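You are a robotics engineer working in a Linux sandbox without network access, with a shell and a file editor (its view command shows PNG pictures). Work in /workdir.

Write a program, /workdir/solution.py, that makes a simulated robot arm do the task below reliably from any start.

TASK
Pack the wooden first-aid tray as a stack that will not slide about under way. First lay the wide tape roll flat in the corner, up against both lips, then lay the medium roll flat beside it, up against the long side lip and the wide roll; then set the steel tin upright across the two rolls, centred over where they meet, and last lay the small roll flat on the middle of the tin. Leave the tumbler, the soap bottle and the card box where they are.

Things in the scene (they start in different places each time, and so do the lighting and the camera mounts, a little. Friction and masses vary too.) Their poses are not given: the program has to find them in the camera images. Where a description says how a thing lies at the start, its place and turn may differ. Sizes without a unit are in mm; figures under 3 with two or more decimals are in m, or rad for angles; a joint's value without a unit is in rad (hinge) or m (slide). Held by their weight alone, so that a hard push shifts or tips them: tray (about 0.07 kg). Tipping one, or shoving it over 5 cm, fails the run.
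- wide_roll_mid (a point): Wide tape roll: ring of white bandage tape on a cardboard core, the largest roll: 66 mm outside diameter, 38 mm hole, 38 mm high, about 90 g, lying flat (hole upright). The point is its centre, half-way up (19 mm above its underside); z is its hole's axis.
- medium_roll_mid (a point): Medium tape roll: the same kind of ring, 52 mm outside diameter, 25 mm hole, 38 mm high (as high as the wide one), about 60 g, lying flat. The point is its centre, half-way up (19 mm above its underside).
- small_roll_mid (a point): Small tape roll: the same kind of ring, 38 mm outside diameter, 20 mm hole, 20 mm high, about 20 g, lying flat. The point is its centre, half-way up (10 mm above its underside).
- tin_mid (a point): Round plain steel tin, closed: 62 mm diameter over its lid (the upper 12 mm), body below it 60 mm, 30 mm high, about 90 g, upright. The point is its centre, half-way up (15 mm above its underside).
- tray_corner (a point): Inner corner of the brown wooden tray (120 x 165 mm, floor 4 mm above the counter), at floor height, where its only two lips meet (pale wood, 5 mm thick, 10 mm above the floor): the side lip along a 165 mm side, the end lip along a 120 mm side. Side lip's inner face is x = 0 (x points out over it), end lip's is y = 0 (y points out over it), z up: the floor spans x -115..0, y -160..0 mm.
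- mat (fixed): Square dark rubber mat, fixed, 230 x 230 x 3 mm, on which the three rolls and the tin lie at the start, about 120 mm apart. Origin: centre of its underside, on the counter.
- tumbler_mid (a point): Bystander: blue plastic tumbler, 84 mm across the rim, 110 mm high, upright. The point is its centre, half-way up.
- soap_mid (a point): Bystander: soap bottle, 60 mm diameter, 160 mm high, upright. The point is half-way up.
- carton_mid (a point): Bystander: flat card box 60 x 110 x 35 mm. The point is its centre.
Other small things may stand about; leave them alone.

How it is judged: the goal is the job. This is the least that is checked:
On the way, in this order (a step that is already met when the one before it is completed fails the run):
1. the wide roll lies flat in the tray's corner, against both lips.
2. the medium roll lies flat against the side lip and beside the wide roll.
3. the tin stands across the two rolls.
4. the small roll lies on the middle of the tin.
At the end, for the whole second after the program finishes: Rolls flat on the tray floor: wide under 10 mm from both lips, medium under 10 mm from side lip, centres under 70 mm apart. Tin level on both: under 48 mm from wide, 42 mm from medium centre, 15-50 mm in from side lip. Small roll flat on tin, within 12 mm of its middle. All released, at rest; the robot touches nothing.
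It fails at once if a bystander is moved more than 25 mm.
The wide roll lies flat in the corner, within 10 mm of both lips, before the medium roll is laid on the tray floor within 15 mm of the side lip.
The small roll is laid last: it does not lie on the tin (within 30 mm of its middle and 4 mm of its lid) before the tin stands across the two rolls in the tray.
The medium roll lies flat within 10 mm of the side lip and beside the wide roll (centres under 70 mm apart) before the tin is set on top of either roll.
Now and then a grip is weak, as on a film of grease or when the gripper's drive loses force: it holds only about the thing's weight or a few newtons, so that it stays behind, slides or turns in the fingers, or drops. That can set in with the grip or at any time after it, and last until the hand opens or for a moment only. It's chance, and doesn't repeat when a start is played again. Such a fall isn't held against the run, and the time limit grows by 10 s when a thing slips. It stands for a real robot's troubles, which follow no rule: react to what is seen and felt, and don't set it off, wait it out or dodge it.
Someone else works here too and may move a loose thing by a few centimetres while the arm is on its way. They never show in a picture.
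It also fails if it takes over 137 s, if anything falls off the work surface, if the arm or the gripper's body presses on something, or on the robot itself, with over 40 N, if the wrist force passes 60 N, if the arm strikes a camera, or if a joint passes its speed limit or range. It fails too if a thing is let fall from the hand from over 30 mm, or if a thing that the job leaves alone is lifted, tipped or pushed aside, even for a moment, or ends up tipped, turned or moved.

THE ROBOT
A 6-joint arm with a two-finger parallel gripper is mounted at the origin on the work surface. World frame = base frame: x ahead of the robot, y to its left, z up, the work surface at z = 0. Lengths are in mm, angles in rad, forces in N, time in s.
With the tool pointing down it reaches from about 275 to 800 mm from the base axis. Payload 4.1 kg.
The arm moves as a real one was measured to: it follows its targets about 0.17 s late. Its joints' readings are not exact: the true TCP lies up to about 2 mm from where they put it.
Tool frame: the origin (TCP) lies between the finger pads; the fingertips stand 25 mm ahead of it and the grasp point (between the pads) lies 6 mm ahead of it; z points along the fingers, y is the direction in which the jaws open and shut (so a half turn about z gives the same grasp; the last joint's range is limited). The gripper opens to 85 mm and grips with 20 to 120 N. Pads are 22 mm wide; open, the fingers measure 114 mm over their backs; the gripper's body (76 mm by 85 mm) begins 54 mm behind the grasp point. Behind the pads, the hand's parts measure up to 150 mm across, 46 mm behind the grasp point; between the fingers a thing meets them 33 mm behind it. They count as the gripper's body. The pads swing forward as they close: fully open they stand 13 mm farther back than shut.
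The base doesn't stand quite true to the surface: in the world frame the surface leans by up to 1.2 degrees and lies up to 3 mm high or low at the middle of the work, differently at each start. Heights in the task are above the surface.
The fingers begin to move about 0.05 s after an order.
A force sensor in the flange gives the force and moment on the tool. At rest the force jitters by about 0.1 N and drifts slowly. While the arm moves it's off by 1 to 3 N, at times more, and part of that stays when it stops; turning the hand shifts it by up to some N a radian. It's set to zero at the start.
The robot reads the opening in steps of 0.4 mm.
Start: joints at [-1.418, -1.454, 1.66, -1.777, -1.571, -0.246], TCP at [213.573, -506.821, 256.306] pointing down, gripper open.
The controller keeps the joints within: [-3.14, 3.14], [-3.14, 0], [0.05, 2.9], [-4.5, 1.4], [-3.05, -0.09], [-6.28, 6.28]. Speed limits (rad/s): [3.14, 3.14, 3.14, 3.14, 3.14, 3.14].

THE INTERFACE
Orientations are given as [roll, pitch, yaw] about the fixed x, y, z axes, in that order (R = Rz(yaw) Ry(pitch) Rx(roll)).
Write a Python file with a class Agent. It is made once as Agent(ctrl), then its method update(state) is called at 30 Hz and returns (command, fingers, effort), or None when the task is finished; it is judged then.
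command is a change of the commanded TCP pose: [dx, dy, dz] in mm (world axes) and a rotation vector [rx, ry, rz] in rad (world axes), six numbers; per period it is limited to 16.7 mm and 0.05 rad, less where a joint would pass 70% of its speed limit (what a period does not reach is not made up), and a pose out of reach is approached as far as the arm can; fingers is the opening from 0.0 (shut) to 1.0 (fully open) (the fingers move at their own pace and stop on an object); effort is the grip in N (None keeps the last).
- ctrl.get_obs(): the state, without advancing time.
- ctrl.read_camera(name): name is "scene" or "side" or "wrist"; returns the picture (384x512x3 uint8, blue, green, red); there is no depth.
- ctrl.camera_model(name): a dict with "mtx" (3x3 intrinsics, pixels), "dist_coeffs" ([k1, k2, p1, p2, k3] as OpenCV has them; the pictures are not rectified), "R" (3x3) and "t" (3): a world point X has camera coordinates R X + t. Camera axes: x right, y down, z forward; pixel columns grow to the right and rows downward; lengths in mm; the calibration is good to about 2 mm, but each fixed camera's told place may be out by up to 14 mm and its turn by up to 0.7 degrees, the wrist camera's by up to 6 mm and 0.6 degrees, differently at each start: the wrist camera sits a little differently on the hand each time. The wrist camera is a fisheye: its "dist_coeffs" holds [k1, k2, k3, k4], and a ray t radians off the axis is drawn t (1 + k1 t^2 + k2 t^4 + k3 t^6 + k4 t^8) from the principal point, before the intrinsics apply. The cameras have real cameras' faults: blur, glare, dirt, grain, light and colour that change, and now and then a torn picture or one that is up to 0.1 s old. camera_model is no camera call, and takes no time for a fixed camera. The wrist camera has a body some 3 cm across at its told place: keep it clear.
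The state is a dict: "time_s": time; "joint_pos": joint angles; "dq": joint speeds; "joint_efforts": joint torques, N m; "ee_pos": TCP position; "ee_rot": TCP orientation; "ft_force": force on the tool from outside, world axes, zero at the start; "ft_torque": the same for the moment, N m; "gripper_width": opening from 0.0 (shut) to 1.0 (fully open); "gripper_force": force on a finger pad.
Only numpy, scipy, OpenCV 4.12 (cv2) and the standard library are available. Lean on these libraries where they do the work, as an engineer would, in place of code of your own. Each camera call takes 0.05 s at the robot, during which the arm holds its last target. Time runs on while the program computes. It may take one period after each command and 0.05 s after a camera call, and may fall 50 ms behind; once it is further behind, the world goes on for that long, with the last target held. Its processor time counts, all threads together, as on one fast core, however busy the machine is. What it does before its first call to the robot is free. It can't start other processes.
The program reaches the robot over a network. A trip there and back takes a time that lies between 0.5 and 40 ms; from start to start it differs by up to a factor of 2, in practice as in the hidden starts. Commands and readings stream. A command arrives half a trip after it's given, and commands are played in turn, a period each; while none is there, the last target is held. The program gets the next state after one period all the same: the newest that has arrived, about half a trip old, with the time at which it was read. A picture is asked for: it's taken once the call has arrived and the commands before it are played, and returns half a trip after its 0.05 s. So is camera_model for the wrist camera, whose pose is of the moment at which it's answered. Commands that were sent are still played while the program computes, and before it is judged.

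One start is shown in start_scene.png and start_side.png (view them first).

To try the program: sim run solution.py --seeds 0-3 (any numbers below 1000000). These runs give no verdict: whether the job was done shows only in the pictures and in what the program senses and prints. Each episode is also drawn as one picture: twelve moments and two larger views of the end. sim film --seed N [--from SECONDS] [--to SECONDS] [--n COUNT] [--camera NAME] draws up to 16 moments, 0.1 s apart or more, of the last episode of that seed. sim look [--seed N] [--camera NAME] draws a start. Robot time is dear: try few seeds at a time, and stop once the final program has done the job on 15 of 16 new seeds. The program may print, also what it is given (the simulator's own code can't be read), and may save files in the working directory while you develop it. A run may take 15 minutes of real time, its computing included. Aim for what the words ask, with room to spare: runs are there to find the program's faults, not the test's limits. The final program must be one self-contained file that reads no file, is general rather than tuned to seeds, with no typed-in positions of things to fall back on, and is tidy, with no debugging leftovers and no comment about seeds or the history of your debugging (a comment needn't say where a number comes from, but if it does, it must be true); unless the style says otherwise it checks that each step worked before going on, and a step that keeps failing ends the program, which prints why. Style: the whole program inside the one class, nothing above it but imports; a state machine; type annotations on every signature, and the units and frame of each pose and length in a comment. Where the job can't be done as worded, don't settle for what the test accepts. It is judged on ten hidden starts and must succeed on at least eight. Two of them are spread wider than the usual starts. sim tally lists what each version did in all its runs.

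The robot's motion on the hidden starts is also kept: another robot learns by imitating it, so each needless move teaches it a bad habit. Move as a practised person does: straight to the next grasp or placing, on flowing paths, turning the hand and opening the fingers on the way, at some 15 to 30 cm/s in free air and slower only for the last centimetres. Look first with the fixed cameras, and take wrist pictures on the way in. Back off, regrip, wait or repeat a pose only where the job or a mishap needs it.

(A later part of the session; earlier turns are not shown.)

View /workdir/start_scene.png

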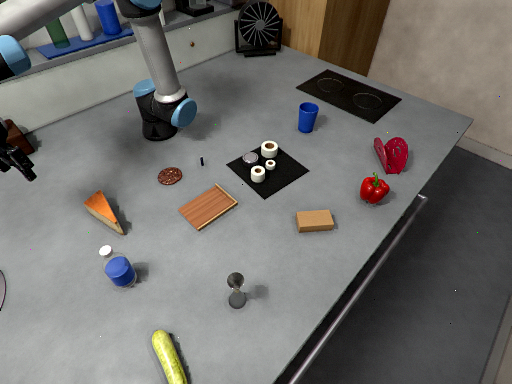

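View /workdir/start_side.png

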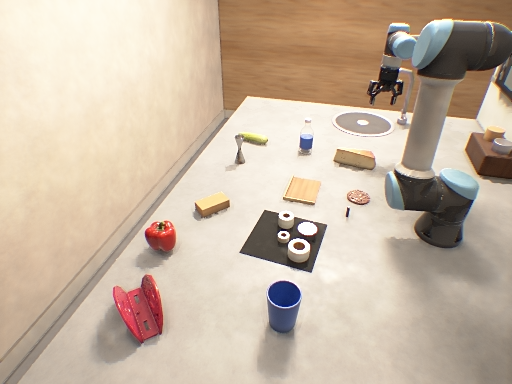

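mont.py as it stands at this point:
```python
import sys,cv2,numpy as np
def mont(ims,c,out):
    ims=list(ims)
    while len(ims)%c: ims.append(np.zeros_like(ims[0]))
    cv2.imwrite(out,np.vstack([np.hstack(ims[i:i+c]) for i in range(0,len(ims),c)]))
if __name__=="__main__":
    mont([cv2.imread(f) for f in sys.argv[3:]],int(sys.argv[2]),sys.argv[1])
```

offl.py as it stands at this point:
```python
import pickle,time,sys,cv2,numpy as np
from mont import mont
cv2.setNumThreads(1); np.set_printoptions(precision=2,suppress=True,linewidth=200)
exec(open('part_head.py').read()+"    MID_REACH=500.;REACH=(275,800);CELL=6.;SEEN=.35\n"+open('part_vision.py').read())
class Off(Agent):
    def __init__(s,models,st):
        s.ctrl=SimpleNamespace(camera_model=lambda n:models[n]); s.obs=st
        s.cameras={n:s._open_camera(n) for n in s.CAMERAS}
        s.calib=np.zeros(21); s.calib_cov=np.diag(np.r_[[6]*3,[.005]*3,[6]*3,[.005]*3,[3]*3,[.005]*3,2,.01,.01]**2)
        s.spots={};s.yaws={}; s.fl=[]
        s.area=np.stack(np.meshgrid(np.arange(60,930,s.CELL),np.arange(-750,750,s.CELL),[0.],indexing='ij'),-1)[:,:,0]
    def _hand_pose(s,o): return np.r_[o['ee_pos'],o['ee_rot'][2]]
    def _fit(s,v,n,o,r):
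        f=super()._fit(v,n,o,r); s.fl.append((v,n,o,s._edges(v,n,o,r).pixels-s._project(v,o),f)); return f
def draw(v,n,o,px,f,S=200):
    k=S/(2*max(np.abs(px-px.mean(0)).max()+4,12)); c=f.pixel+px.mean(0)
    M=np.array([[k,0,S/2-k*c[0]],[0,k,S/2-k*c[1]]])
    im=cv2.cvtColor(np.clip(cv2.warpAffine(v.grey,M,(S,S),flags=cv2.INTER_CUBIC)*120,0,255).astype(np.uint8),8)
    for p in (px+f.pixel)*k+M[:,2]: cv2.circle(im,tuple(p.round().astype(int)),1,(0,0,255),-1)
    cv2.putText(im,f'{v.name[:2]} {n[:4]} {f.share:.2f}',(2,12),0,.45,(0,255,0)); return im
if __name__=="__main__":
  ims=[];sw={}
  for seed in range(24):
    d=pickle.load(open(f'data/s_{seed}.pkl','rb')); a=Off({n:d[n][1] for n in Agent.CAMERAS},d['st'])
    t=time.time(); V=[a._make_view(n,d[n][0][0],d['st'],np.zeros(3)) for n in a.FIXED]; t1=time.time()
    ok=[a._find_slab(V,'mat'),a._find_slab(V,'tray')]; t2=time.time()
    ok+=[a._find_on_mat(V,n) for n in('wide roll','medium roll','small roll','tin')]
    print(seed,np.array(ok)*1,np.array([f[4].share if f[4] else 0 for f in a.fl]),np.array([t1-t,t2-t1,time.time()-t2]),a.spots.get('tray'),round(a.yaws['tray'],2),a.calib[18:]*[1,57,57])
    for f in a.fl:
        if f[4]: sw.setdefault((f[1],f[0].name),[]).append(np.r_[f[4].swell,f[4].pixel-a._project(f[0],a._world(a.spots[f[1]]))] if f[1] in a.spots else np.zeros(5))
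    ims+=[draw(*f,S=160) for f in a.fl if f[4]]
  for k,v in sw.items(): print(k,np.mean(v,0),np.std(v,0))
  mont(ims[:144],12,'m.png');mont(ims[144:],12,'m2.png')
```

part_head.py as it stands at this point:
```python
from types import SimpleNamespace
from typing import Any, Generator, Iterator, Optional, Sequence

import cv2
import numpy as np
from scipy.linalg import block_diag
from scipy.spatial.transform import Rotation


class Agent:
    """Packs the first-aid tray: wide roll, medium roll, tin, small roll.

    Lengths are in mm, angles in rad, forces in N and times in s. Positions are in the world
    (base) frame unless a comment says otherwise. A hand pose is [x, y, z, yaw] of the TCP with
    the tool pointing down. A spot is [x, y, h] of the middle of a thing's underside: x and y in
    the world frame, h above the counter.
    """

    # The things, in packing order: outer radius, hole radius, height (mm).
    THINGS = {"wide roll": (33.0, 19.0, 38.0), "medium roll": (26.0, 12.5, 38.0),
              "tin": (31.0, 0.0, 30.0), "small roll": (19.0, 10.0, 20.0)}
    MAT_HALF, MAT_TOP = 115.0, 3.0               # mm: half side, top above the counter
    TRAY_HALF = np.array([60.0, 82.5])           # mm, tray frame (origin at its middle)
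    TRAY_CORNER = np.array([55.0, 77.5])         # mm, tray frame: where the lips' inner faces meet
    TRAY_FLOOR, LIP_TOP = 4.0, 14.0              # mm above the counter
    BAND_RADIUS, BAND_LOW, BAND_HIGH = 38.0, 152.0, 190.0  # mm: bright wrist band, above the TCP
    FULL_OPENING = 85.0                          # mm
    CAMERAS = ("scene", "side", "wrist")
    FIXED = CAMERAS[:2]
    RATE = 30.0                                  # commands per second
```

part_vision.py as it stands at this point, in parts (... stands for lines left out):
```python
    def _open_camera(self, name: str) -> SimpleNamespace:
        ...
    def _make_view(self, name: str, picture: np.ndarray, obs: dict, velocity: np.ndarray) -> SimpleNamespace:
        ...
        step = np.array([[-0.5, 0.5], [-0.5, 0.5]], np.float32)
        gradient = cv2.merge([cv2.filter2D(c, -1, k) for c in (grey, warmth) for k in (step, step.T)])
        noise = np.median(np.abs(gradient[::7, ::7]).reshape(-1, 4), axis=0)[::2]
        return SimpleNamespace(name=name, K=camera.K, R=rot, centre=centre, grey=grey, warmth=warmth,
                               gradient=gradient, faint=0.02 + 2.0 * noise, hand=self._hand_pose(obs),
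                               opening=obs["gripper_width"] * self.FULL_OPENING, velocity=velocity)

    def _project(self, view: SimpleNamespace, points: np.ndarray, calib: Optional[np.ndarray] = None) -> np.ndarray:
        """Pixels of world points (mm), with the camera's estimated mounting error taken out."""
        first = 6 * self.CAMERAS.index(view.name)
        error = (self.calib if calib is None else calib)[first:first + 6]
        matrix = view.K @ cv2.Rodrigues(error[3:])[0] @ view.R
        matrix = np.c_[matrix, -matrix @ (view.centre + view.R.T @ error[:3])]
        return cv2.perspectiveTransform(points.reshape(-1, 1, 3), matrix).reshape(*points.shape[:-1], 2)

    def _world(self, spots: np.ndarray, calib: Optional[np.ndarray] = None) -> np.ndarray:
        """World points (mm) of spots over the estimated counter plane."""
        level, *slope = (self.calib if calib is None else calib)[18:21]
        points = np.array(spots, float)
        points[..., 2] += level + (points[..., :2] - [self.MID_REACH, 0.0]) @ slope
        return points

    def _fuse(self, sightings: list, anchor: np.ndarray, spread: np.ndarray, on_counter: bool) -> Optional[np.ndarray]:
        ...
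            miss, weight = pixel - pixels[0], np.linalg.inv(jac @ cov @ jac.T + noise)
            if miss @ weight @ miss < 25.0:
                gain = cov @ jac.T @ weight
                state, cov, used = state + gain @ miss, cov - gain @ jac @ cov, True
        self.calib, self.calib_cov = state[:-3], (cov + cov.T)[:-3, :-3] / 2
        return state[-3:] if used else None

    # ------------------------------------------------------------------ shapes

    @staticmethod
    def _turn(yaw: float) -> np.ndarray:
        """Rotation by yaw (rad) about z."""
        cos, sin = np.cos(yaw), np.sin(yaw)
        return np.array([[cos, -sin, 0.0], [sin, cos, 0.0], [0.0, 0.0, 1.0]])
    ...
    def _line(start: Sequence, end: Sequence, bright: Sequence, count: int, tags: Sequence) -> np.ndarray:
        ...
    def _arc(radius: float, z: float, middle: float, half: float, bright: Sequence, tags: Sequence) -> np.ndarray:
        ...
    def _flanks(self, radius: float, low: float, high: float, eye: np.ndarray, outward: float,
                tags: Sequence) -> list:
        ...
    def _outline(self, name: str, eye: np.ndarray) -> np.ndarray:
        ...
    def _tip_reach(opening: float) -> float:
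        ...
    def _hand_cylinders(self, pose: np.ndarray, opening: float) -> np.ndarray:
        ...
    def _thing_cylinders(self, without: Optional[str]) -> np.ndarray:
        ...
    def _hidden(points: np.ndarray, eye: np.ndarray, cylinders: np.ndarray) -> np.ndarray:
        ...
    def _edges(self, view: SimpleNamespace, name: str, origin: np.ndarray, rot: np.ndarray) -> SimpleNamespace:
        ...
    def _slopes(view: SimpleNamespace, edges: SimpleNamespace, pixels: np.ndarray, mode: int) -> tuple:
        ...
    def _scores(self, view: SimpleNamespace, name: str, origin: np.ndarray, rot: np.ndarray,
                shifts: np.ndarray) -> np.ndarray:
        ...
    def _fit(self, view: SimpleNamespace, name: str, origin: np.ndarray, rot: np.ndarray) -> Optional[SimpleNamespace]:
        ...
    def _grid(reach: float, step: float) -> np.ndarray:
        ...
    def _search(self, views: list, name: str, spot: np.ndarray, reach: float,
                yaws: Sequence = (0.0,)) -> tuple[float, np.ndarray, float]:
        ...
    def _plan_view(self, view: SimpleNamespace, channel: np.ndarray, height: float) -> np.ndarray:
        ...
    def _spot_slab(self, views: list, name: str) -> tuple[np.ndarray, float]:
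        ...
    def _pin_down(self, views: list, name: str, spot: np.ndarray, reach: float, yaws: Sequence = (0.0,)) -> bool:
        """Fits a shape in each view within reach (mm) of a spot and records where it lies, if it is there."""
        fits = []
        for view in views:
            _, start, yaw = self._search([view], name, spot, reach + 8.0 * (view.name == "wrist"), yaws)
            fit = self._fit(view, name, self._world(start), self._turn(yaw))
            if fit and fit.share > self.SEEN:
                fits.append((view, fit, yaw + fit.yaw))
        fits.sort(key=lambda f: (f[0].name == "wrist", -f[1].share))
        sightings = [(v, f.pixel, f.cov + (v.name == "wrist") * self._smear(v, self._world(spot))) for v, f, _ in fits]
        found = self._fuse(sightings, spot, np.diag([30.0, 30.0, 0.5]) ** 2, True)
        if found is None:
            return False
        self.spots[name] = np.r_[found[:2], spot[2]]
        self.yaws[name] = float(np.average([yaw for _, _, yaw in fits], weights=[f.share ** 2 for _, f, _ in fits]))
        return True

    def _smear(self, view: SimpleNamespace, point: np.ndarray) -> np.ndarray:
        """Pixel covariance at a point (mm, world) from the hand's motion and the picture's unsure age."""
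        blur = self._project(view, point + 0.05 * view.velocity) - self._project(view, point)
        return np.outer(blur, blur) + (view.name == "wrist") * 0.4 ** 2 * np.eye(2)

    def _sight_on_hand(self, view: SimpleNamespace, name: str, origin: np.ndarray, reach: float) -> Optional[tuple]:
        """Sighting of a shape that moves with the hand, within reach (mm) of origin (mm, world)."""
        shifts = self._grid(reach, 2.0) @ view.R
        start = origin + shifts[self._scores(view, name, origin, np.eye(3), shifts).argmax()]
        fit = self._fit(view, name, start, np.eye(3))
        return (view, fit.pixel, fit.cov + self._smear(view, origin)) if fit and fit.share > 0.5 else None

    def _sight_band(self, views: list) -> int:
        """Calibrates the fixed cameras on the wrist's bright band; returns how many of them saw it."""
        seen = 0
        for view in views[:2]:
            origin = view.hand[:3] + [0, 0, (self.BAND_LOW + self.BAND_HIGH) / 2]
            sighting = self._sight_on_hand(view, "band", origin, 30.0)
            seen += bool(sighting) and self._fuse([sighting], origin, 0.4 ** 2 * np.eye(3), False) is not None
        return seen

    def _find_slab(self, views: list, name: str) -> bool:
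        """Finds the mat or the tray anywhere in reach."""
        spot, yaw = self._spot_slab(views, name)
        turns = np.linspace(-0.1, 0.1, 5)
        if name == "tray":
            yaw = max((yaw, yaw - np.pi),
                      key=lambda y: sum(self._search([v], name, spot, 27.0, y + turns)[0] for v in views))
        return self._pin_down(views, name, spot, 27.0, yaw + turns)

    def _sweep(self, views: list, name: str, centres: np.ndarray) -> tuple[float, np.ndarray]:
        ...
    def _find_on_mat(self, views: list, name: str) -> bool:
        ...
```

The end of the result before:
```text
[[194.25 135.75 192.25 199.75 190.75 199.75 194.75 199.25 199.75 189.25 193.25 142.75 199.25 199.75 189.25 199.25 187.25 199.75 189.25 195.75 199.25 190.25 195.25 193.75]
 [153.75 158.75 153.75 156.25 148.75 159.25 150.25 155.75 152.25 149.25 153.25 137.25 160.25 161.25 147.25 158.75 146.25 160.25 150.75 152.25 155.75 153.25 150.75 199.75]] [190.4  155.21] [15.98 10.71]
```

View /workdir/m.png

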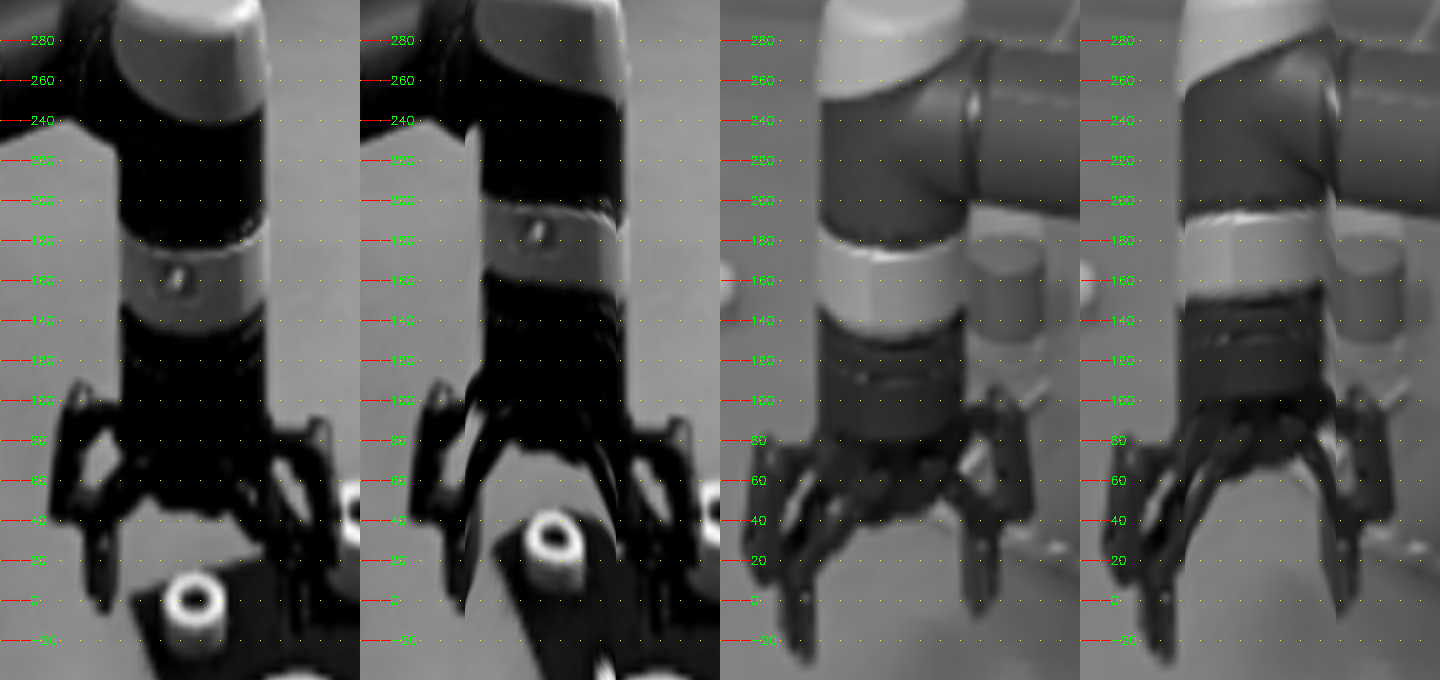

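```bash
cd /workdir; cat > part_main.py <<'E'
    REACH, MID_REACH = (275.0, 800.0), 500.0     # mm from the base axis
    CELL = 6.0                                   # mm: grid step of the plan views
    SEEN = 0.5                                   # share of an outline that must be found
    SPEED, TURN_SPEED = 230.0, 1.0               # mm/s, rad/s: means over a long move
    CREEP = 12.0                                 # mm/s while feeling for the support
    GRIP, TOUCH, BUMP = 30.0, 2.5, 8.0           # N: grip, set down, struck something
    STAND_OFF, PRESS = 5.0, 1.0                  # mm short of, then past, touching a lip or roll
    TRIES = 5                                    # per thing
    # Points in the filter; they follow the cameras' errors (3 x 6) and the counter plane (3).
    POINTS = ("mat", "tray", *THINGS, "on hand")

    def __init__(self, ctrl: Any) -> None:
        cv2.setNumThreads(1)
        # Spots (mm) of the plan views' cells.
        ticks = np.arange(60.0, 930.0, self.CELL), np.arange(-750.0, 750.0, self.CELL)
        self.area = np.stack(np.meshgrid(*ticks, [0.0], indexing="ij"), -1)[:, :, 0]
        # Filter state: each camera's shift (mm) and turn (rad) in its own frame, the counter's
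        # level (mm) and slopes, then the points (mm).
        spread = np.r_[np.repeat([6.0, 0.005, 6.0, 0.005, 3.0, 0.005], 3), 2.0, 0.01, 0.01,
                       np.ones(3 * len(self.POINTS))]
        self.belief, self.belief_cov = np.zeros(len(spread)), np.diag(spread ** 2)
        self.spots: dict[str, np.ndarray] = {}   # spots (mm) of what is located: views into the belief
        self.yaws: dict[str, float] = {}         # rad, world
        self.clutter = np.zeros((0, 5))          # cylinders [x, y, radius, bottom, top], mm, world
        self.ctrl = ctrl
        self.obs = ctrl.get_obs()
        self.cameras = {name: self._open_camera(name) for name in self.CAMERAS}
        self.pose = self._hand_pose(self.obs)    # hand pose last commanded
        self.goal = self.pose.copy()             # hand pose once all strokes are played
        self.home_yaw = self.pose[3]             # rad, world
        self.strokes: list[Iterator] = []        # overlapping moves: changes of hand pose per period
        self.opening = self.FULL_OPENING         # mm, commanded
        self.thing = "wide roll"                 # the one being packed
        self.held: Optional[np.ndarray] = None   # its underside from the TCP, mm, axes turned by the hand's yaw
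        self.source = np.zeros(3)                # spot (mm) it was picked from
        self.target = np.zeros(3)                # spot (mm) it is to be laid on
        self.push = np.zeros(3)                  # world shift that closes its side gaps by 1 mm each
        self.tries = dict.fromkeys(self.THINGS, 0)
        self.states = {"survey": self._survey, "reach": self._reach, "grasp": self._grasp, "carry": self._carry,
                       "lay": self._lay, "release": self._release, "recover": self._recover,
                       "finish": self._finish}
        self.state = "survey"
        self.activity = self._survey()

    def update(self, state: dict) -> Optional[tuple[list, float, float]]:
        """Runs the state machine for a period. A state yields once a period and returns the next state."""
        self.obs = state
        while self.state != "end":
            try:
                next(self.activity)
                step = self._play()
                return [*step[:3], 0.0, 0.0, step[3]], self.opening / self.FULL_OPENING, self.GRIP
            except StopIteration as result:
                self.state = result.value
                if self.state != "end":
                    self.activity = self.states[self.state]()
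        return None

    # ------------------------------------------------------------------ states

    def _survey(self) -> Generator[None, None, str]:
        """Finds the mat, the tray, the things and whatever else stands about, with the fixed cameras."""
        for _ in range(self.TRIES):
            self.spots.clear()
            views = yield from self._look(self.FIXED)
            if (all(self._find_slab(views, name) for name in ("mat", "tray")) and
                    all(self._find_on_mat(views, name) for name in sorted(self.THINGS, key="tin".__eq__))):
                self._map_clutter(views)
                return "reach"
        return self._stop("cannot find the " + next(name for name in self.POINTS if name not in self.spots))

    def _reach(self) -> Generator[None, None, str]:
        """Brings the open hand over the thing and checks on the way in that it is still there."""
        self.tries[self.thing] += 1
        if self.tries[self.thing] > self.TRIES:
            return self._stop(f"the {self.thing} is not packed after {self.TRIES} tries")
        opening = min(2 * self.THINGS[self.thing][0] + 22.0, self.FULL_OPENING)
        self._travel(self._grasp_pose(opening), 22.0)
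        yield from self._wait(18)
        self.opening = opening
        yield from self._wait(7)
        views = yield from self._look(self.CAMERAS[::-1])
        self._sight_band(views)
        if not self._track(views, self.thing):
            return self._mishap("is no longer where it was")
        for name in self.THINGS:
            if name != self.thing and np.linalg.norm(self.spots[name] - self.spots[self.thing]) < 130.0:
                self._track(views[1:], name)
        return "grasp"

    def _grasp(self) -> Generator[None, None, str]:
        """Comes down round the thing, closes, and checks the width between the pads."""
        self._descend(self._grasp_pose(self.opening))
        if (yield from self._guard(self.BUMP)):
            return self._mishap("was not clear for the fingers")
        yield from self._pause(3)
        self.opening = 0.0
        yield from self._pause(2)
        self._sight_band((yield from self._look(self.FIXED)))
        for _ in range(30):
            before = self.obs["gripper_width"]
            yield from self._pause(2)
            if abs(self.obs["gripper_width"] - before) < 0.003:
                break
        if abs(self.obs["gripper_width"] * self.FULL_OPENING - 2 * self.THINGS[self.thing][0]) > 4.0:
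            return self._mishap("is not between the pads")
        self.source = self.spots.pop(self.thing).copy()
        self.held = self._turn(-self.pose[3]) @ (self._world(self.source) - self.obs["ee_pos"]) * [1, 0, 1]
        return "carry"

    def _carry(self) -> Generator[None, None, str]:
        """Carries the thing over its place; looks at the stack and at how the thing sits in the hand."""
        self._aim()
        self._travel(self._lay_pose(), 14.0)
        while self._remaining() > 5 and not self._dropped():
            yield
        if self._dropped():
            return self._mishap("slipped from the fingers")
        views = yield from self._look(self.FIXED)
        self._sight_band(views)
        self._sight_held(views)
        yield
        self._track_stack(views)
        target = self.target
        self._aim()
        return "lay" if np.linalg.norm(self.target - target) < 15.0 else "carry"

    def _lay(self) -> Generator[None, None, str]:
        """Lowers the thing, eases it against what it is to touch, and feels for its support."""
        pose = self._lay_pose()
        self._descend(pose + [0, 0, 4.5, 0])
        touched = yield from self._guard(self.BUMP, 3)
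        if not touched:
            if self.push.any():
                self._stroke(np.r_[(self.STAND_OFF + self.PRESS) * self.push, 0.0], 11)
                yield from self._pause(5)
            self._creep(12.0)
            touched = yield from self._guard(self.TOUCH)
        if self._dropped():
            return self._mishap("slipped from the fingers")
        if not touched:
            print(f"No support felt under the {self.thing}.")
        return "release"

    def _release(self) -> Generator[None, None, str]:
        """Opens the fingers, checks where the thing lies, and chooses what to pack next."""
        self.opening = min(2 * self.THINGS[self.thing][0] + 16.0, self.FULL_OPENING)
        self.held = None
        self._assume(self.thing, self.target)
        yield from self._pause(5)
        views = yield from self._look(self.FIXED)
        self._sight_band(views)
        self._track_stack(views)
        if not self._track(views, self.thing):
            return self._mishap("is not where it was laid")
        return self._choose()

    def _recover(self) -> Generator[None, None, str]:
        """Lets go, lifts the hand clear, and looks for the thing again."""
        self._brake()
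        self.opening = min(2 * self.THINGS[self.thing][0] + 22.0, self.FULL_OPENING)
        self.held = None
        self.spots.pop(self.thing, None)
        yield from self._pause(6)
        for height in (130.0, 130.0, 200.0, 200.0):
            rise = max(height - self.goal[2], 0.0)
            self._stroke(np.array([0, 0, rise, 0]), self._periods(rise))
            yield from self._wait(0)
            views = yield from self._look(self.FIXED)
            for name in self.POINTS[1:]:
                if name in self.spots:
                    self._track(views, name)
            if self._find_stray(views):
                return self._choose()
        return self._stop(f"the {self.thing} is nowhere to be seen lying flat")

    def _finish(self) -> Generator[None, None, str]:
        """Lifts the hand off the stack and checks the whole of it."""
        rise = max(self._world(self.spots["small roll"])[2] + 100.0 - self.goal[2], 0.0)
        self._stroke(np.array([0, 0, rise, 0]), self._periods(rise))
        yield from self._wait(0)
        views = yield from self._look(self.FIXED)
        self._track_stack(views)
        if not self._track(views, self.thing):
            return self._mishap("is not where it was laid")
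        if self._choose() != "finish":
            return "reach"
        print("The tray is packed.")
        return "end"

    def _mishap(self, what: str) -> str:
        print(f"The {self.thing} {what}.")
        return "recover"

    @staticmethod
    def _stop(why: str) -> str:
        print(f"Stopped: {why}.")
        return "end"

    # ------------------------------------------------------------------ the stack

    def _place_of(self, name: str) -> tuple[np.ndarray, np.ndarray]:
        """The spot (mm) where a thing belongs, and the world shift that closes its side gaps by 1 mm each."""
        radius, rot = self.THINGS[name][0], self._turn(self.yaws["tray"])
        corner = self.spots["tray"] * [1, 1, 0] + rot @ np.r_[self.TRAY_CORNER, self.TRAY_FLOOR]
        if name == "wide roll":
            return corner - rot @ [radius, radius, 0], rot @ [1, 1, 0]
        wide, (wide_radius, _, roll_height) = self.spots["wide roll"], self.THINGS["wide roll"]
        if name == "medium roll":
            x, y, _ = rot.T @ (wide - corner)
            beside = y - np.sqrt((wide_radius + radius) ** 2 - (x + radius) ** 2)
            return corner + rot @ [-radius, beside, 0], rot @ [1, 1, 0]
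        if name == "tin":
            share = wide_radius / (wide_radius + self.THINGS["medium roll"][0])
            meeting = wide + share * (self.spots["medium roll"] - wide)
            return np.r_[meeting[:2], self.TRAY_FLOOR + roll_height], np.zeros(3)
        return np.r_[self.spots["tin"][:2], self.TRAY_FLOOR + roll_height + self.THINGS["tin"][2]], np.zeros(3)

    def _first_unpacked(self) -> Optional[str]:
        """The first thing, in packing order, that is not where it belongs."""
        return next((name for name in self.THINGS if name not in self.spots or
                     np.linalg.norm(self.spots[name] - self._place_of(name)[0]) > 6.0), None)

    def _choose(self) -> str:
        """Takes on the first thing that is not packed; returns the next state."""
        name = self._first_unpacked()
        if name and self.tries[name]:
            print(f"The {name} is not in its place; picking it up again.")
        self.thing = name or self.thing
        return "reach" if name else "finish"

    def _aim(self) -> None:
        """Sets where the held thing goes: its place, or back where it was if the stack needs mending first."""
        ready = self._first_unpacked() == self.thing
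        self.target, self.push = self._place_of(self.thing) if ready else (self.source, np.zeros(3))

    # ------------------------------------------------------------------ planning

    def _obstacles(self, without: Optional[str]) -> np.ndarray:
        """The things, but for one, and the tray's lips as cylinders (mm, world)."""
        x, y = self.TRAY_HALF - 2.5
        lips = np.vstack([np.linspace([x, -y, 0], [x, y, 0], 21), np.linspace([-x, y, 0], [x, y, 0], 15)])
        lips = self._world(self.spots["tray"] + lips @ self._turn(self.yaws["tray"]).T)
        return np.vstack([self._thing_cylinders(without),
                          np.c_[lips[:, :2], np.full(len(lips), 3.0), lips[:, 2], lips[:, 2] + self.LIP_TOP]])

    @staticmethod
    def _gaps(parts: np.ndarray, obstacles: np.ndarray) -> tuple[np.ndarray, np.ndarray]:
        """Sideways gap and height over the top (mm) of each cylinder in parts to each in obstacles."""
        return (cdist(parts[:, :2], obstacles[:, :2]) - parts[:, 2:3] - obstacles[:, 2],
                parts[:, 3:4] - obstacles[:, 4])

    def _best_pose(self, point: np.ndarray, offset: np.ndarray, opening: float) -> np.ndarray:
        """Hand pose that puts offset (mm, hand's axes) on point (mm, world) at an opening (mm).

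        Its yaw keeps clear of the neighbours, turns little, and keeps the fingers out of the cameras' way.
        """
        obstacles = self._obstacles(self.thing)
        clutter = self.clutter[np.hypot(*(self.clutter[:, :2] - point[:2]).T) < 140.0]
        bearings = np.array([np.arctan2(*(self.cameras[name].centre - point)[1::-1]) for name in self.FIXED])
        yaws = self.goal[3] + np.linspace(-np.pi, np.pi, 49)
        poses = [np.r_[point - self._turn(yaw) @ offset, yaw] for yaw in yaws[np.abs(yaws - self.home_yaw) < np.pi]]
        costs = []
        for pose in poses:
            parts = self._hand_cylinders(pose, opening)
            tight = 9.0 - np.maximum(*self._gaps(parts, obstacles) * np.array([1, 3])[:, None, None]).min(initial=9.0)
            near = 20.0 - np.maximum(*self._gaps(parts, clutter)).min(initial=20.0)
            costs.append(tight ** 2 + 0.1 * near ** 2 + 8.0 * abs(pose[3] - self.goal[3]) +
                         4.0 * (np.sin(pose[3] - bearings) ** 8).sum())
        return poses[int(np.argmin(costs))]

    def _grasp_pose(self, opening: float) -> np.ndarray:
        """Hand pose for gripping the thing. The big rolls are held high, so the fingertips pass over the lips."""
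        tips = 15.0 if self.thing in ("wide roll", "medium roll") else 5.0
        offset = np.array([0.0, 0.0, -tips - self._tip_reach(2 * self.THINGS[self.thing][0])])
        return self._best_pose(self._world(self.spots[self.thing]), offset, opening)

    def _lay_pose(self) -> np.ndarray:
        """Hand pose that has the held thing on its target, standing off from what it is to touch."""
        return self._best_pose(self._world(self.target) - self.STAND_OFF * self.push, self.held,
                               2 * self.THINGS[self.thing][0] + 8.0)

    def _safe_height(self, pose: np.ndarray, obstacles: np.ndarray, berth: float) -> float:
        """TCP height (mm) at which the hand and its load just pass over all that is within berth (mm)."""
        radius = self.THINGS[self.thing][0]
        parts = self._hand_cylinders(pose * [1, 1, 0, 1], max(self.opening, 2 * radius))
        lowest = -25.0 if self.held is None else self.held[2]
        sideways, above = self._gaps(np.vstack([parts, [*pose[:2], radius, lowest, 0.0]]), obstacles)
        return float(-above[sideways < berth].min(initial=lowest - self._world(pose[:3] * [1, 1, 0])[2]))

    # ------------------------------------------------------------------ motion

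    @staticmethod
    def _hand_pose(obs: dict) -> np.ndarray:
        return np.r_[obs["ee_pos"], obs["ee_rot"][2]]

    @staticmethod
    def _ease(periods: int) -> np.ndarray:
        """Share of a stroke that is done after 0, 1, ... periods."""
        time = np.linspace(0.0, 1.0, periods + 1)
        return time ** 2 * (3 - 2 * time)

    def _periods(self, length: float, turn: float = 0.0) -> int:
        """Periods for a stroke of a length (mm) and a turn (rad)."""
        return round(self.RATE * (0.3 + max(abs(length) / self.SPEED, abs(turn) / self.TURN_SPEED)))

    def _stroke(self, change: np.ndarray, periods: int, delay: int = 0) -> None:
        """Adds a smooth change of hand pose, starting in delay periods, to the motion under way."""
        self._blend(np.r_[np.zeros(delay), np.diff(self._ease(periods))][:, None] * change)

    def _creep(self, depth: float) -> None:
        """Adds a slow, steady descent by depth (mm)."""
        self._blend(np.tile([0.0, 0.0, -self.CREEP / self.RATE, 0.0], (round(depth * self.RATE / self.CREEP), 1)))

    def _blend(self, steps: np.ndarray) -> None:
        """Adds changes of hand pose, one a period, to the plan."""
        plan = np.zeros((max(len(steps), len(self.plan)), 4))
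        plan[:len(steps)] = steps
        plan[:len(self.plan)] += self.plan
        self.plan = plan

    def _brake(self) -> None:
        """Replaces the plan by a short, smooth stop."""
        self.plan = np.linspace(1.0, 0.0, 8)[:, None] * self.plan[:1].sum(0)

    @property
    def goal(self) -> np.ndarray:
        """Hand pose at the end of the plan."""
        return self.pose + self.plan.sum(0)

    def _play(self) -> np.ndarray:
        """Takes this period's change of hand pose off the plan."""
        step, self.plan = self.plan[:1].sum(0), self.plan[1:]
        self.pose = self.pose + step
        return step

    def _travel(self, pose: np.ndarray, headroom: float) -> None:
        """Plans one arc over all that is in the way, ending above a hand pose with headroom (mm) to spare."""
        start, obstacles = self.goal, self._obstacles(None)
        hover = max(self._safe_height(pose, obstacles, 15.0), pose[2]) + headroom
        across = (pose - start) * [1, 1, 0, 1]
        length = np.linalg.norm(across[:2])
        periods = self._periods(length, across[3])
        shares = self._ease(periods)
        obstacles, stations = np.vstack([obstacles, self.clutter]), np.linspace(0.0, 1.0, 25)
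        floor = np.interp(shares, stations, [self._safe_height(start + s * across, obstacles, 15.0) + 8.0 for s in stations])
        cruise = max(floor.max() + 12.0, hover + min(0.1 * length, 18.0), start[2])
        moved = shares * (length + 50.0 * abs(across[3])) > 2.0
        legs = []
        # The way down is planned as a way up in reverse; a long way down takes most of the crossing.
        for level, need, least in ((start[2], floor, 0), (hover, floor[::-1], periods * min((cruise - hover) / 150, 1))):
            count = max(self._periods(cruise - level), int(least), 18)
            heights = np.r_[level + (cruise - level) * self._ease(count), np.full(periods + 1, cruise)]
            legs.append((count, next(n for n in range(count + 1) if (heights[n:n + periods + 1] >= need)[moved].all())))
        (up, lead), (down, lag) = legs
        self._stroke(np.array([0, 0, cruise - start[2], 0]), up)
        self._stroke(across, periods, lead)
        self._stroke(np.array([0, 0, hover - cruise, 0]), down, max(lead + periods + max(lag, 4) - down, 0))

    def _descend(self, pose: np.ndarray) -> None:
        """Plans the way down to a hand pose; a sideways correction is made while still above things."""
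        change = pose - self.goal
        sweep = np.linalg.norm(change[:2]) + 50.0 * abs(change[3])
        periods = self._periods(np.linalg.norm(change[:2]), change[3])
        self._stroke(change * [1, 1, 0, 1], periods)
        self._stroke(change * [0, 0, 1, 0], self._periods(2.0 * change[2]), periods - 6 if sweep > 7.0 else 0)

    def _wait(self, periods_left: int) -> Iterator[None]:
        while len(self.plan) > periods_left:
            yield

    @staticmethod
    def _pause(periods: int) -> Iterator[None]:
        for _ in range(periods):
            yield

    def _guard(self, limit: float, periods_left: int = 0) -> Generator[None, None, bool]:
        """Plays the plan; if the upward force jumps by limit (N), stops at that height and returns True."""
        forces = [self.obs["ft_force"][2]]
        while len(self.plan) > periods_left:
            yield
            if self.obs["ft_force"][2] - np.median(forces[-15:]) > limit:
                self.plan = np.tile([0.0, 0.0, (self.obs["ee_pos"][2] - self.pose[2]) / 2, 0.0], (2, 1))
                yield from self._wait(0)
                return True
            forces.append(self.obs["ft_force"][2])
        return False

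    def _dropped(self) -> bool:
        return self.obs["gripper_width"] * self.FULL_OPENING < 2 * self.THINGS[self.thing][0] - 8.0
E
python3 - <<'E'
h=open('part_head.py').read().replace("38.0, 152.0, 190.0","37.0, 154.0, 196.0").replace("from scipy.linalg import block_diag","from scipy.spatial.distance import cdist")
m=open('part_main.py').read()
m=m.replace("        self.goal = self.pose.copy()             # hand pose once all strokes are played\n","").replace("self.strokes: list[Iterator] = []        # overlapping moves: changes of hand pose per period","self.plan = np.zeros((0, 4))             # changes of hand pose still to command, one a period").replace("self._remaining()","len(self.plan)")
v=open('part_vision.py').read()
a=v.index("    def _fuse");b=v.index("    # ------------------------------------------------------------------ shapes")
v=v[:a]+'''    def _restart(self, name: str, point: np.ndarray, spread: np.ndarray) -> slice:
        """Gives a point of the filter a fresh prior (mm, mm^2); returns where it is in the belief."""
        first = 21 + 3 * self.POINTS.index(name)
        slot = slice(first, first + 3)
        self.belief_cov[slot, :] = self.belief_cov[:, slot] = 0.0
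        self.belief[slot], self.belief_cov[slot, slot] = point, spread
        return slot

    def _assume(self, name: str, spot: np.ndarray) -> None:
        """Records a thing at a spot (mm) without a picture."""
        self.spots[name] = self.belief[self._restart(name, spot, np.eye(3))]

    def _fuse(self, name: str, sightings: list, prior: np.ndarray, spread: np.ndarray) -> Optional[np.ndarray]:
        """Kalman update of the cameras, the counter and a point from (view, pixel, covariance) sightings.

        The prior (mm, with covariance spread) is a world point for "on hand", else a spot. Returns the
        point's estimate, or None and changes nothing if no sighting is plausible.
        """
        saved, used = (self.belief.copy(), self.belief_cov.copy()), False
        slot = self._restart(name, prior, spread)
        for view, pixel, noise in sightings:
            first = 6 * self.CAMERAS.index(view.name)
            nudges = np.eye(len(self.belief))[np.r_[first:first + 6, 18:21, slot]]
            pixels = np.array([self._project(view, b[slot] if name == "on hand" else self._world(b[slot], b), b)
                               for b in np.vstack([self.belief, self.belief + 1e-4 * nudges])])
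            jac, miss = (pixels[1:] - pixels[0]).T @ nudges / 1e-4, pixel - pixels[0]
            weight = np.linalg.inv(jac @ self.belief_cov @ jac.T + noise)
            if miss @ weight @ miss < 25.0:
                gain, used = self.belief_cov @ jac.T @ weight, True
                self.belief += gain @ miss
                cov = self.belief_cov - gain @ jac @ self.belief_cov
                self.belief_cov = (cov + cov.T) / 2
        if not used:
            self.belief[:], self.belief_cov = saved
        return self.belief[slot] if used else None

'''+v[b:]
v=v.replace("calib: Optional","belief: Optional").replace("(self.calib if calib is None else calib)","(self.belief if belief is None else belief)")
v=v.replace("self._fuse(sightings, spot, np.diag([30.0, 30.0, 0.5]) ** 2, True)","self._fuse(name, sightings, spot, np.diag([30.0, 30.0, 0.5]) ** 2)").replace("self.spots[name] = np.r_[found[:2], spot[2]]","self.spots[name] = found")
a=v.index("    def _sight_band");b=v.index("    def _find_slab")
v=v[:a]+'''    def _sight_band(self, views: list) -> None:
        """Ties the fixed cameras to the arm by where they see the wrist's bright band."""
        for view in views[-2:]:
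            origin = view.hand[:3] + [0, 0, (self.BAND_LOW + self.BAND_HIGH) / 2]
            self._fuse("on hand", self._sight_on_hand(view, "band", origin, 24.0), origin, 0.5 ** 2 * np.eye(3))

    def _sight_held(self, views: list) -> None:
        """Measures where the thing sits in the hand, for it may have slid along the pads."""
        rot = self._turn(views[-1].hand[3])
        origins = [view.hand[:3] + rot @ self.held for view in views]
        sightings = [(view, pixel + self._project(view, origins[-1]) - self._project(view, origin), cov)
                     for view, origin in zip(views, origins)
                     for _, pixel, cov in self._sight_on_hand(view, self.thing, origin, 18.0)]
        found = self._fuse("on hand", sightings, origins[-1], rot @ np.diag([2.0, 0.5, 5.0]) ** 2 @ rot.T)
        if found is not None:
            self.held = rot.T @ (found - views[-1].hand[:3])

    def _track(self, views: list, name: str) -> bool:
        """Finds the tray or a thing again: where it was, or else a few centimetres off."""
        spot = self.spots[name].copy()
        yaws = [self.yaws[name] if name == "tray" else 0.0]
        score, near, yaw = self._search(views[-2:], name, spot, 8.0, yaws)
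        if score < 0.55:
            turns = yaw + np.linspace(-0.35, 0.35, 11) if name == "tray" else yaws
            moved = self._search(views[-2:], name, spot, 60.0, turns)
            if moved[0] > score + 0.08:
                score, near, yaw = moved
        return score > 0.25 and self._pin_down(views, name, near, 5.0, [yaw])

    def _track_stack(self, views: list) -> None:
        """Finds again the tray and what was packed before the present thing."""
        for name in self.POINTS[1:self.POINTS.index(self.thing)]:
            self._track(views, name)

'''+v[b:]
v=v.replace('''reach: float) -> Optional[tuple]:
        """Sighting of a shape''','''reach: float) -> list:
        """The sighting, if any, of a shape''').replace("return (view, fit.pixel, fit.cov + self._smear(view, origin)) if fit and fit.share > 0.5 else None","return [(view, fit.pixel, fit.cov + self._smear(view, origin))] if fit and fit.share > self.SEEN else []")
v=v.replace('''    def _project(''','''    def _look(self, names: Sequence) -> Generator[None, None, list]:
        """Takes a view with each camera, moving on between the pictures."""
        views = []
        for name in names:
            if views:
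                yield from self._pause(min(len(self.plan), 2))
            before, picture, after = self.obs, self.ctrl.read_camera(name), self.ctrl.get_obs()
            velocity = (after["ee_pos"] - before["ee_pos"]) / max(after["time_s"] - before["time_s"], 0.01)
            self.obs = after
            views.append(self._make_view(name, picture, {**after, "ee_pos": after["ee_pos"] - 0.05 * velocity}, velocity))
        return views

    def _project(''',1)
v+='''
    def _find_stray(self, views: list) -> bool:
        """Finds the present thing after a mishap, lying flat somewhere around the hand."""
        centres = self.pose[:3] * [1, 1, 0] + self._grid(300.0, 72.0) + [0, 0, self.MAT_TOP]
        score, spot = self._sweep(views, self.thing, centres)
        return score > 0.35 and self._pin_down(views, self.thing, np.r_[spot[:2], self._floor_at(spot)], 5.0)

    def _beyond(self, name: str, spots: np.ndarray) -> np.ndarray:
        """How far (mm) spots lie outside the mat or the tray; negative inside."""
        local = (spots - self.spots[name]) @ self._turn(self.yaws[name])
        return (np.abs(local[..., :2]) - (self.TRAY_HALF if name == "tray" else self.MAT_HALF)).max(-1)

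    def _floor_at(self, spot: np.ndarray) -> float:
        """Height (mm above the counter) of the tray's floor, the mat or the counter at a spot."""
        return self.TRAY_FLOOR if self._beyond("tray", spot) < 0 else self.MAT_TOP * float(self._beyond("mat", spot) < 0)

    def _map_clutter(self, views: list) -> None:
        """Maps what stands beside the mat and the tray: the columns that neither camera sees as counter."""
        beyond = np.minimum(self._beyond("mat", self.area), self._beyond("tray", self.area))
        masks = []
        for view in views:
            grey = cv2.convertScaleAbs(view.grey, alpha=100.0)
            odd = (cv2.absdiff(grey, cv2.medianBlur(grey, 41)) > 15) | (np.abs(cv2.blur(view.warmth, (3, 3))) > 0.14)
            odd = cv2.morphologyEx(odd.astype(np.uint8), cv2.MORPH_OPEN, np.ones((2, 2)))
            odd = 2 * cv2.morphologyEx(odd, cv2.MORPH_CLOSE, np.ones((7, 7)))
            for name in ("mat", "tray"):  # in front of these a camera cannot tell: the other one decides
                pixels = self._project(view, self._world(self.area[self._beyond(name, self.area) < 10.0]))
                cv2.fillConvexPoly(odd, cv2.convexHull(pixels.round().astype(np.int32)), 1)
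            masks.append(odd)
        top = np.zeros(beyond.shape, np.float32)
        for height in np.arange(20.0, 190.0, 15.0):
            votes = sum(self._plan_view(view, mask, height) for view, mask in zip(views, masks))
            top[(votes > 2) & (beyond > 12.0) & (cv2.dilate(top, np.ones((5, 5))) > height - 55.0)] = height + 12.0
        top = cv2.dilate(top, np.ones((2, 2)))[1::2, 1::2]
        feet = self._world(self.area[1::2, 1::2][top > 0] - [self.CELL / 2, self.CELL / 2, 0])
        self.clutter = np.c_[feet[:, :2], np.full(len(feet), self.CELL), feet[:, 2], feet[:, 2] + top[top > 0]]
'''
open('solution.py','w').write(h+m+v)
E
rm part_*.py
cat > offl.py <<'E'
import pickle,time,sys,cv2,numpy as np
from mont import mont
np.set_printoptions(precision=2,suppress=True,linewidth=200)
from solution import *
def Off(models,st): return Agent(SimpleNamespace(camera_model=lambda n:models[n],get_obs=lambda:st))
if __name__=="__main__":
  ims=[]
  for seed in range(24):
    d=pickle.load(open(f'data/s_{seed}.pkl','rb')); a=Off({n:d[n][1] for n in Agent.CAMERAS},d['st']); a.ctrl.read_camera=lambda n:d[n][0][0]
    t=time.process_time(); a.update(d['st']); print(seed,a.state,len(a.clutter),round(time.process_time()-t,2),a.goal,len(a.plan))
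    v=a._make_view('scene',d['scene'][0][0],d['st'],0)
    im=cv2.cvtColor(cv2.resize(cv2.convertScaleAbs(a._plan_view(v,v.grey,0),alpha=110),None,fx=2,fy=2),8)
    for x,y,r,b,t in a.clutter: cv2.circle(im,(int((y+750)/3),int((x-60)/3)),2,cv2.applyColorMap(np.uint8([[min(255,t*1.3)]]),cv2.COLORMAP_JET)[0,0].tolist(),-1)
    ims.append(im)
  mont(ims,4,'m.png')
E
python3 offl.py
```

View /workdir/m.png

```text
0 reach 1406 0.49 [448.68 213.81  92.04  -1.17] 140
1 reach 1496 0.53 [ 604.8  -168.39   85.76   -1.17] 92
2 reach 1242 0.51 [517.14 127.33  90.2   -1.17] 104
3 reach 1175 0.51 [ 439.24 -316.96   87.16   -1.17] 50
4 reach 1491 0.51 [383.46 325.24  90.81  -1.17] 123
5 reach 1292 0.56 [ 554.21 -106.24   86.69   -1.17] 88
6 reach 1314 0.51 [425.36  59.53  88.71  -1.17] 96
7 reach 1280 0.48 [629.24 -49.65  88.26  -2.35] 93
8 reach 1637 0.5 [483.28  61.06  87.5   -1.17] 129
9 reach 1403 0.51 [ 542.5  -194.8    86.42   -1.17] 71
10 reach 1170 0.51 [582.77 244.93  90.44  -1.17] 121
11 reach 1547 0.53 [596.86 101.5   87.77  -1.17] 109
12 reach 1330 0.54 [ 481.7  -138.54   89.24   -0.91] 84
13 reach 1393 0.5 [ 526.94 -166.25   87.58   -1.17] 72
14 reach 1143 0.49 [ 566.68 -211.73   89.39   -1.43] 87
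15 reach 1193 0.5 [632.28  66.62  87.99  -3.4 ] 123
16 reach 863 0.5 [ 533.76 -101.12   88.74   -1.17] 79
17 reach 1102 0.46 [511.15 149.76  90.48  -1.17] 106
18 reach 1371 0.49 [ 633.54 -298.06   86.76   -0.78] 89
19 reach 1208 0.45 [ 645.22 -104.43   88.72   -1.17] 98
20 reach 1234 0.56 [ 531.03 -368.08   93.8    -1.17] 57
21 reach 1191 0.54 [391.44 176.5   89.21  -1.17] 104
22 reach 1403 0.49 [652.07 -12.43  87.03  -1.7 ] 98
23 reach 1187 0.51 [618.1  201.04  87.19  -1.17] 118
```

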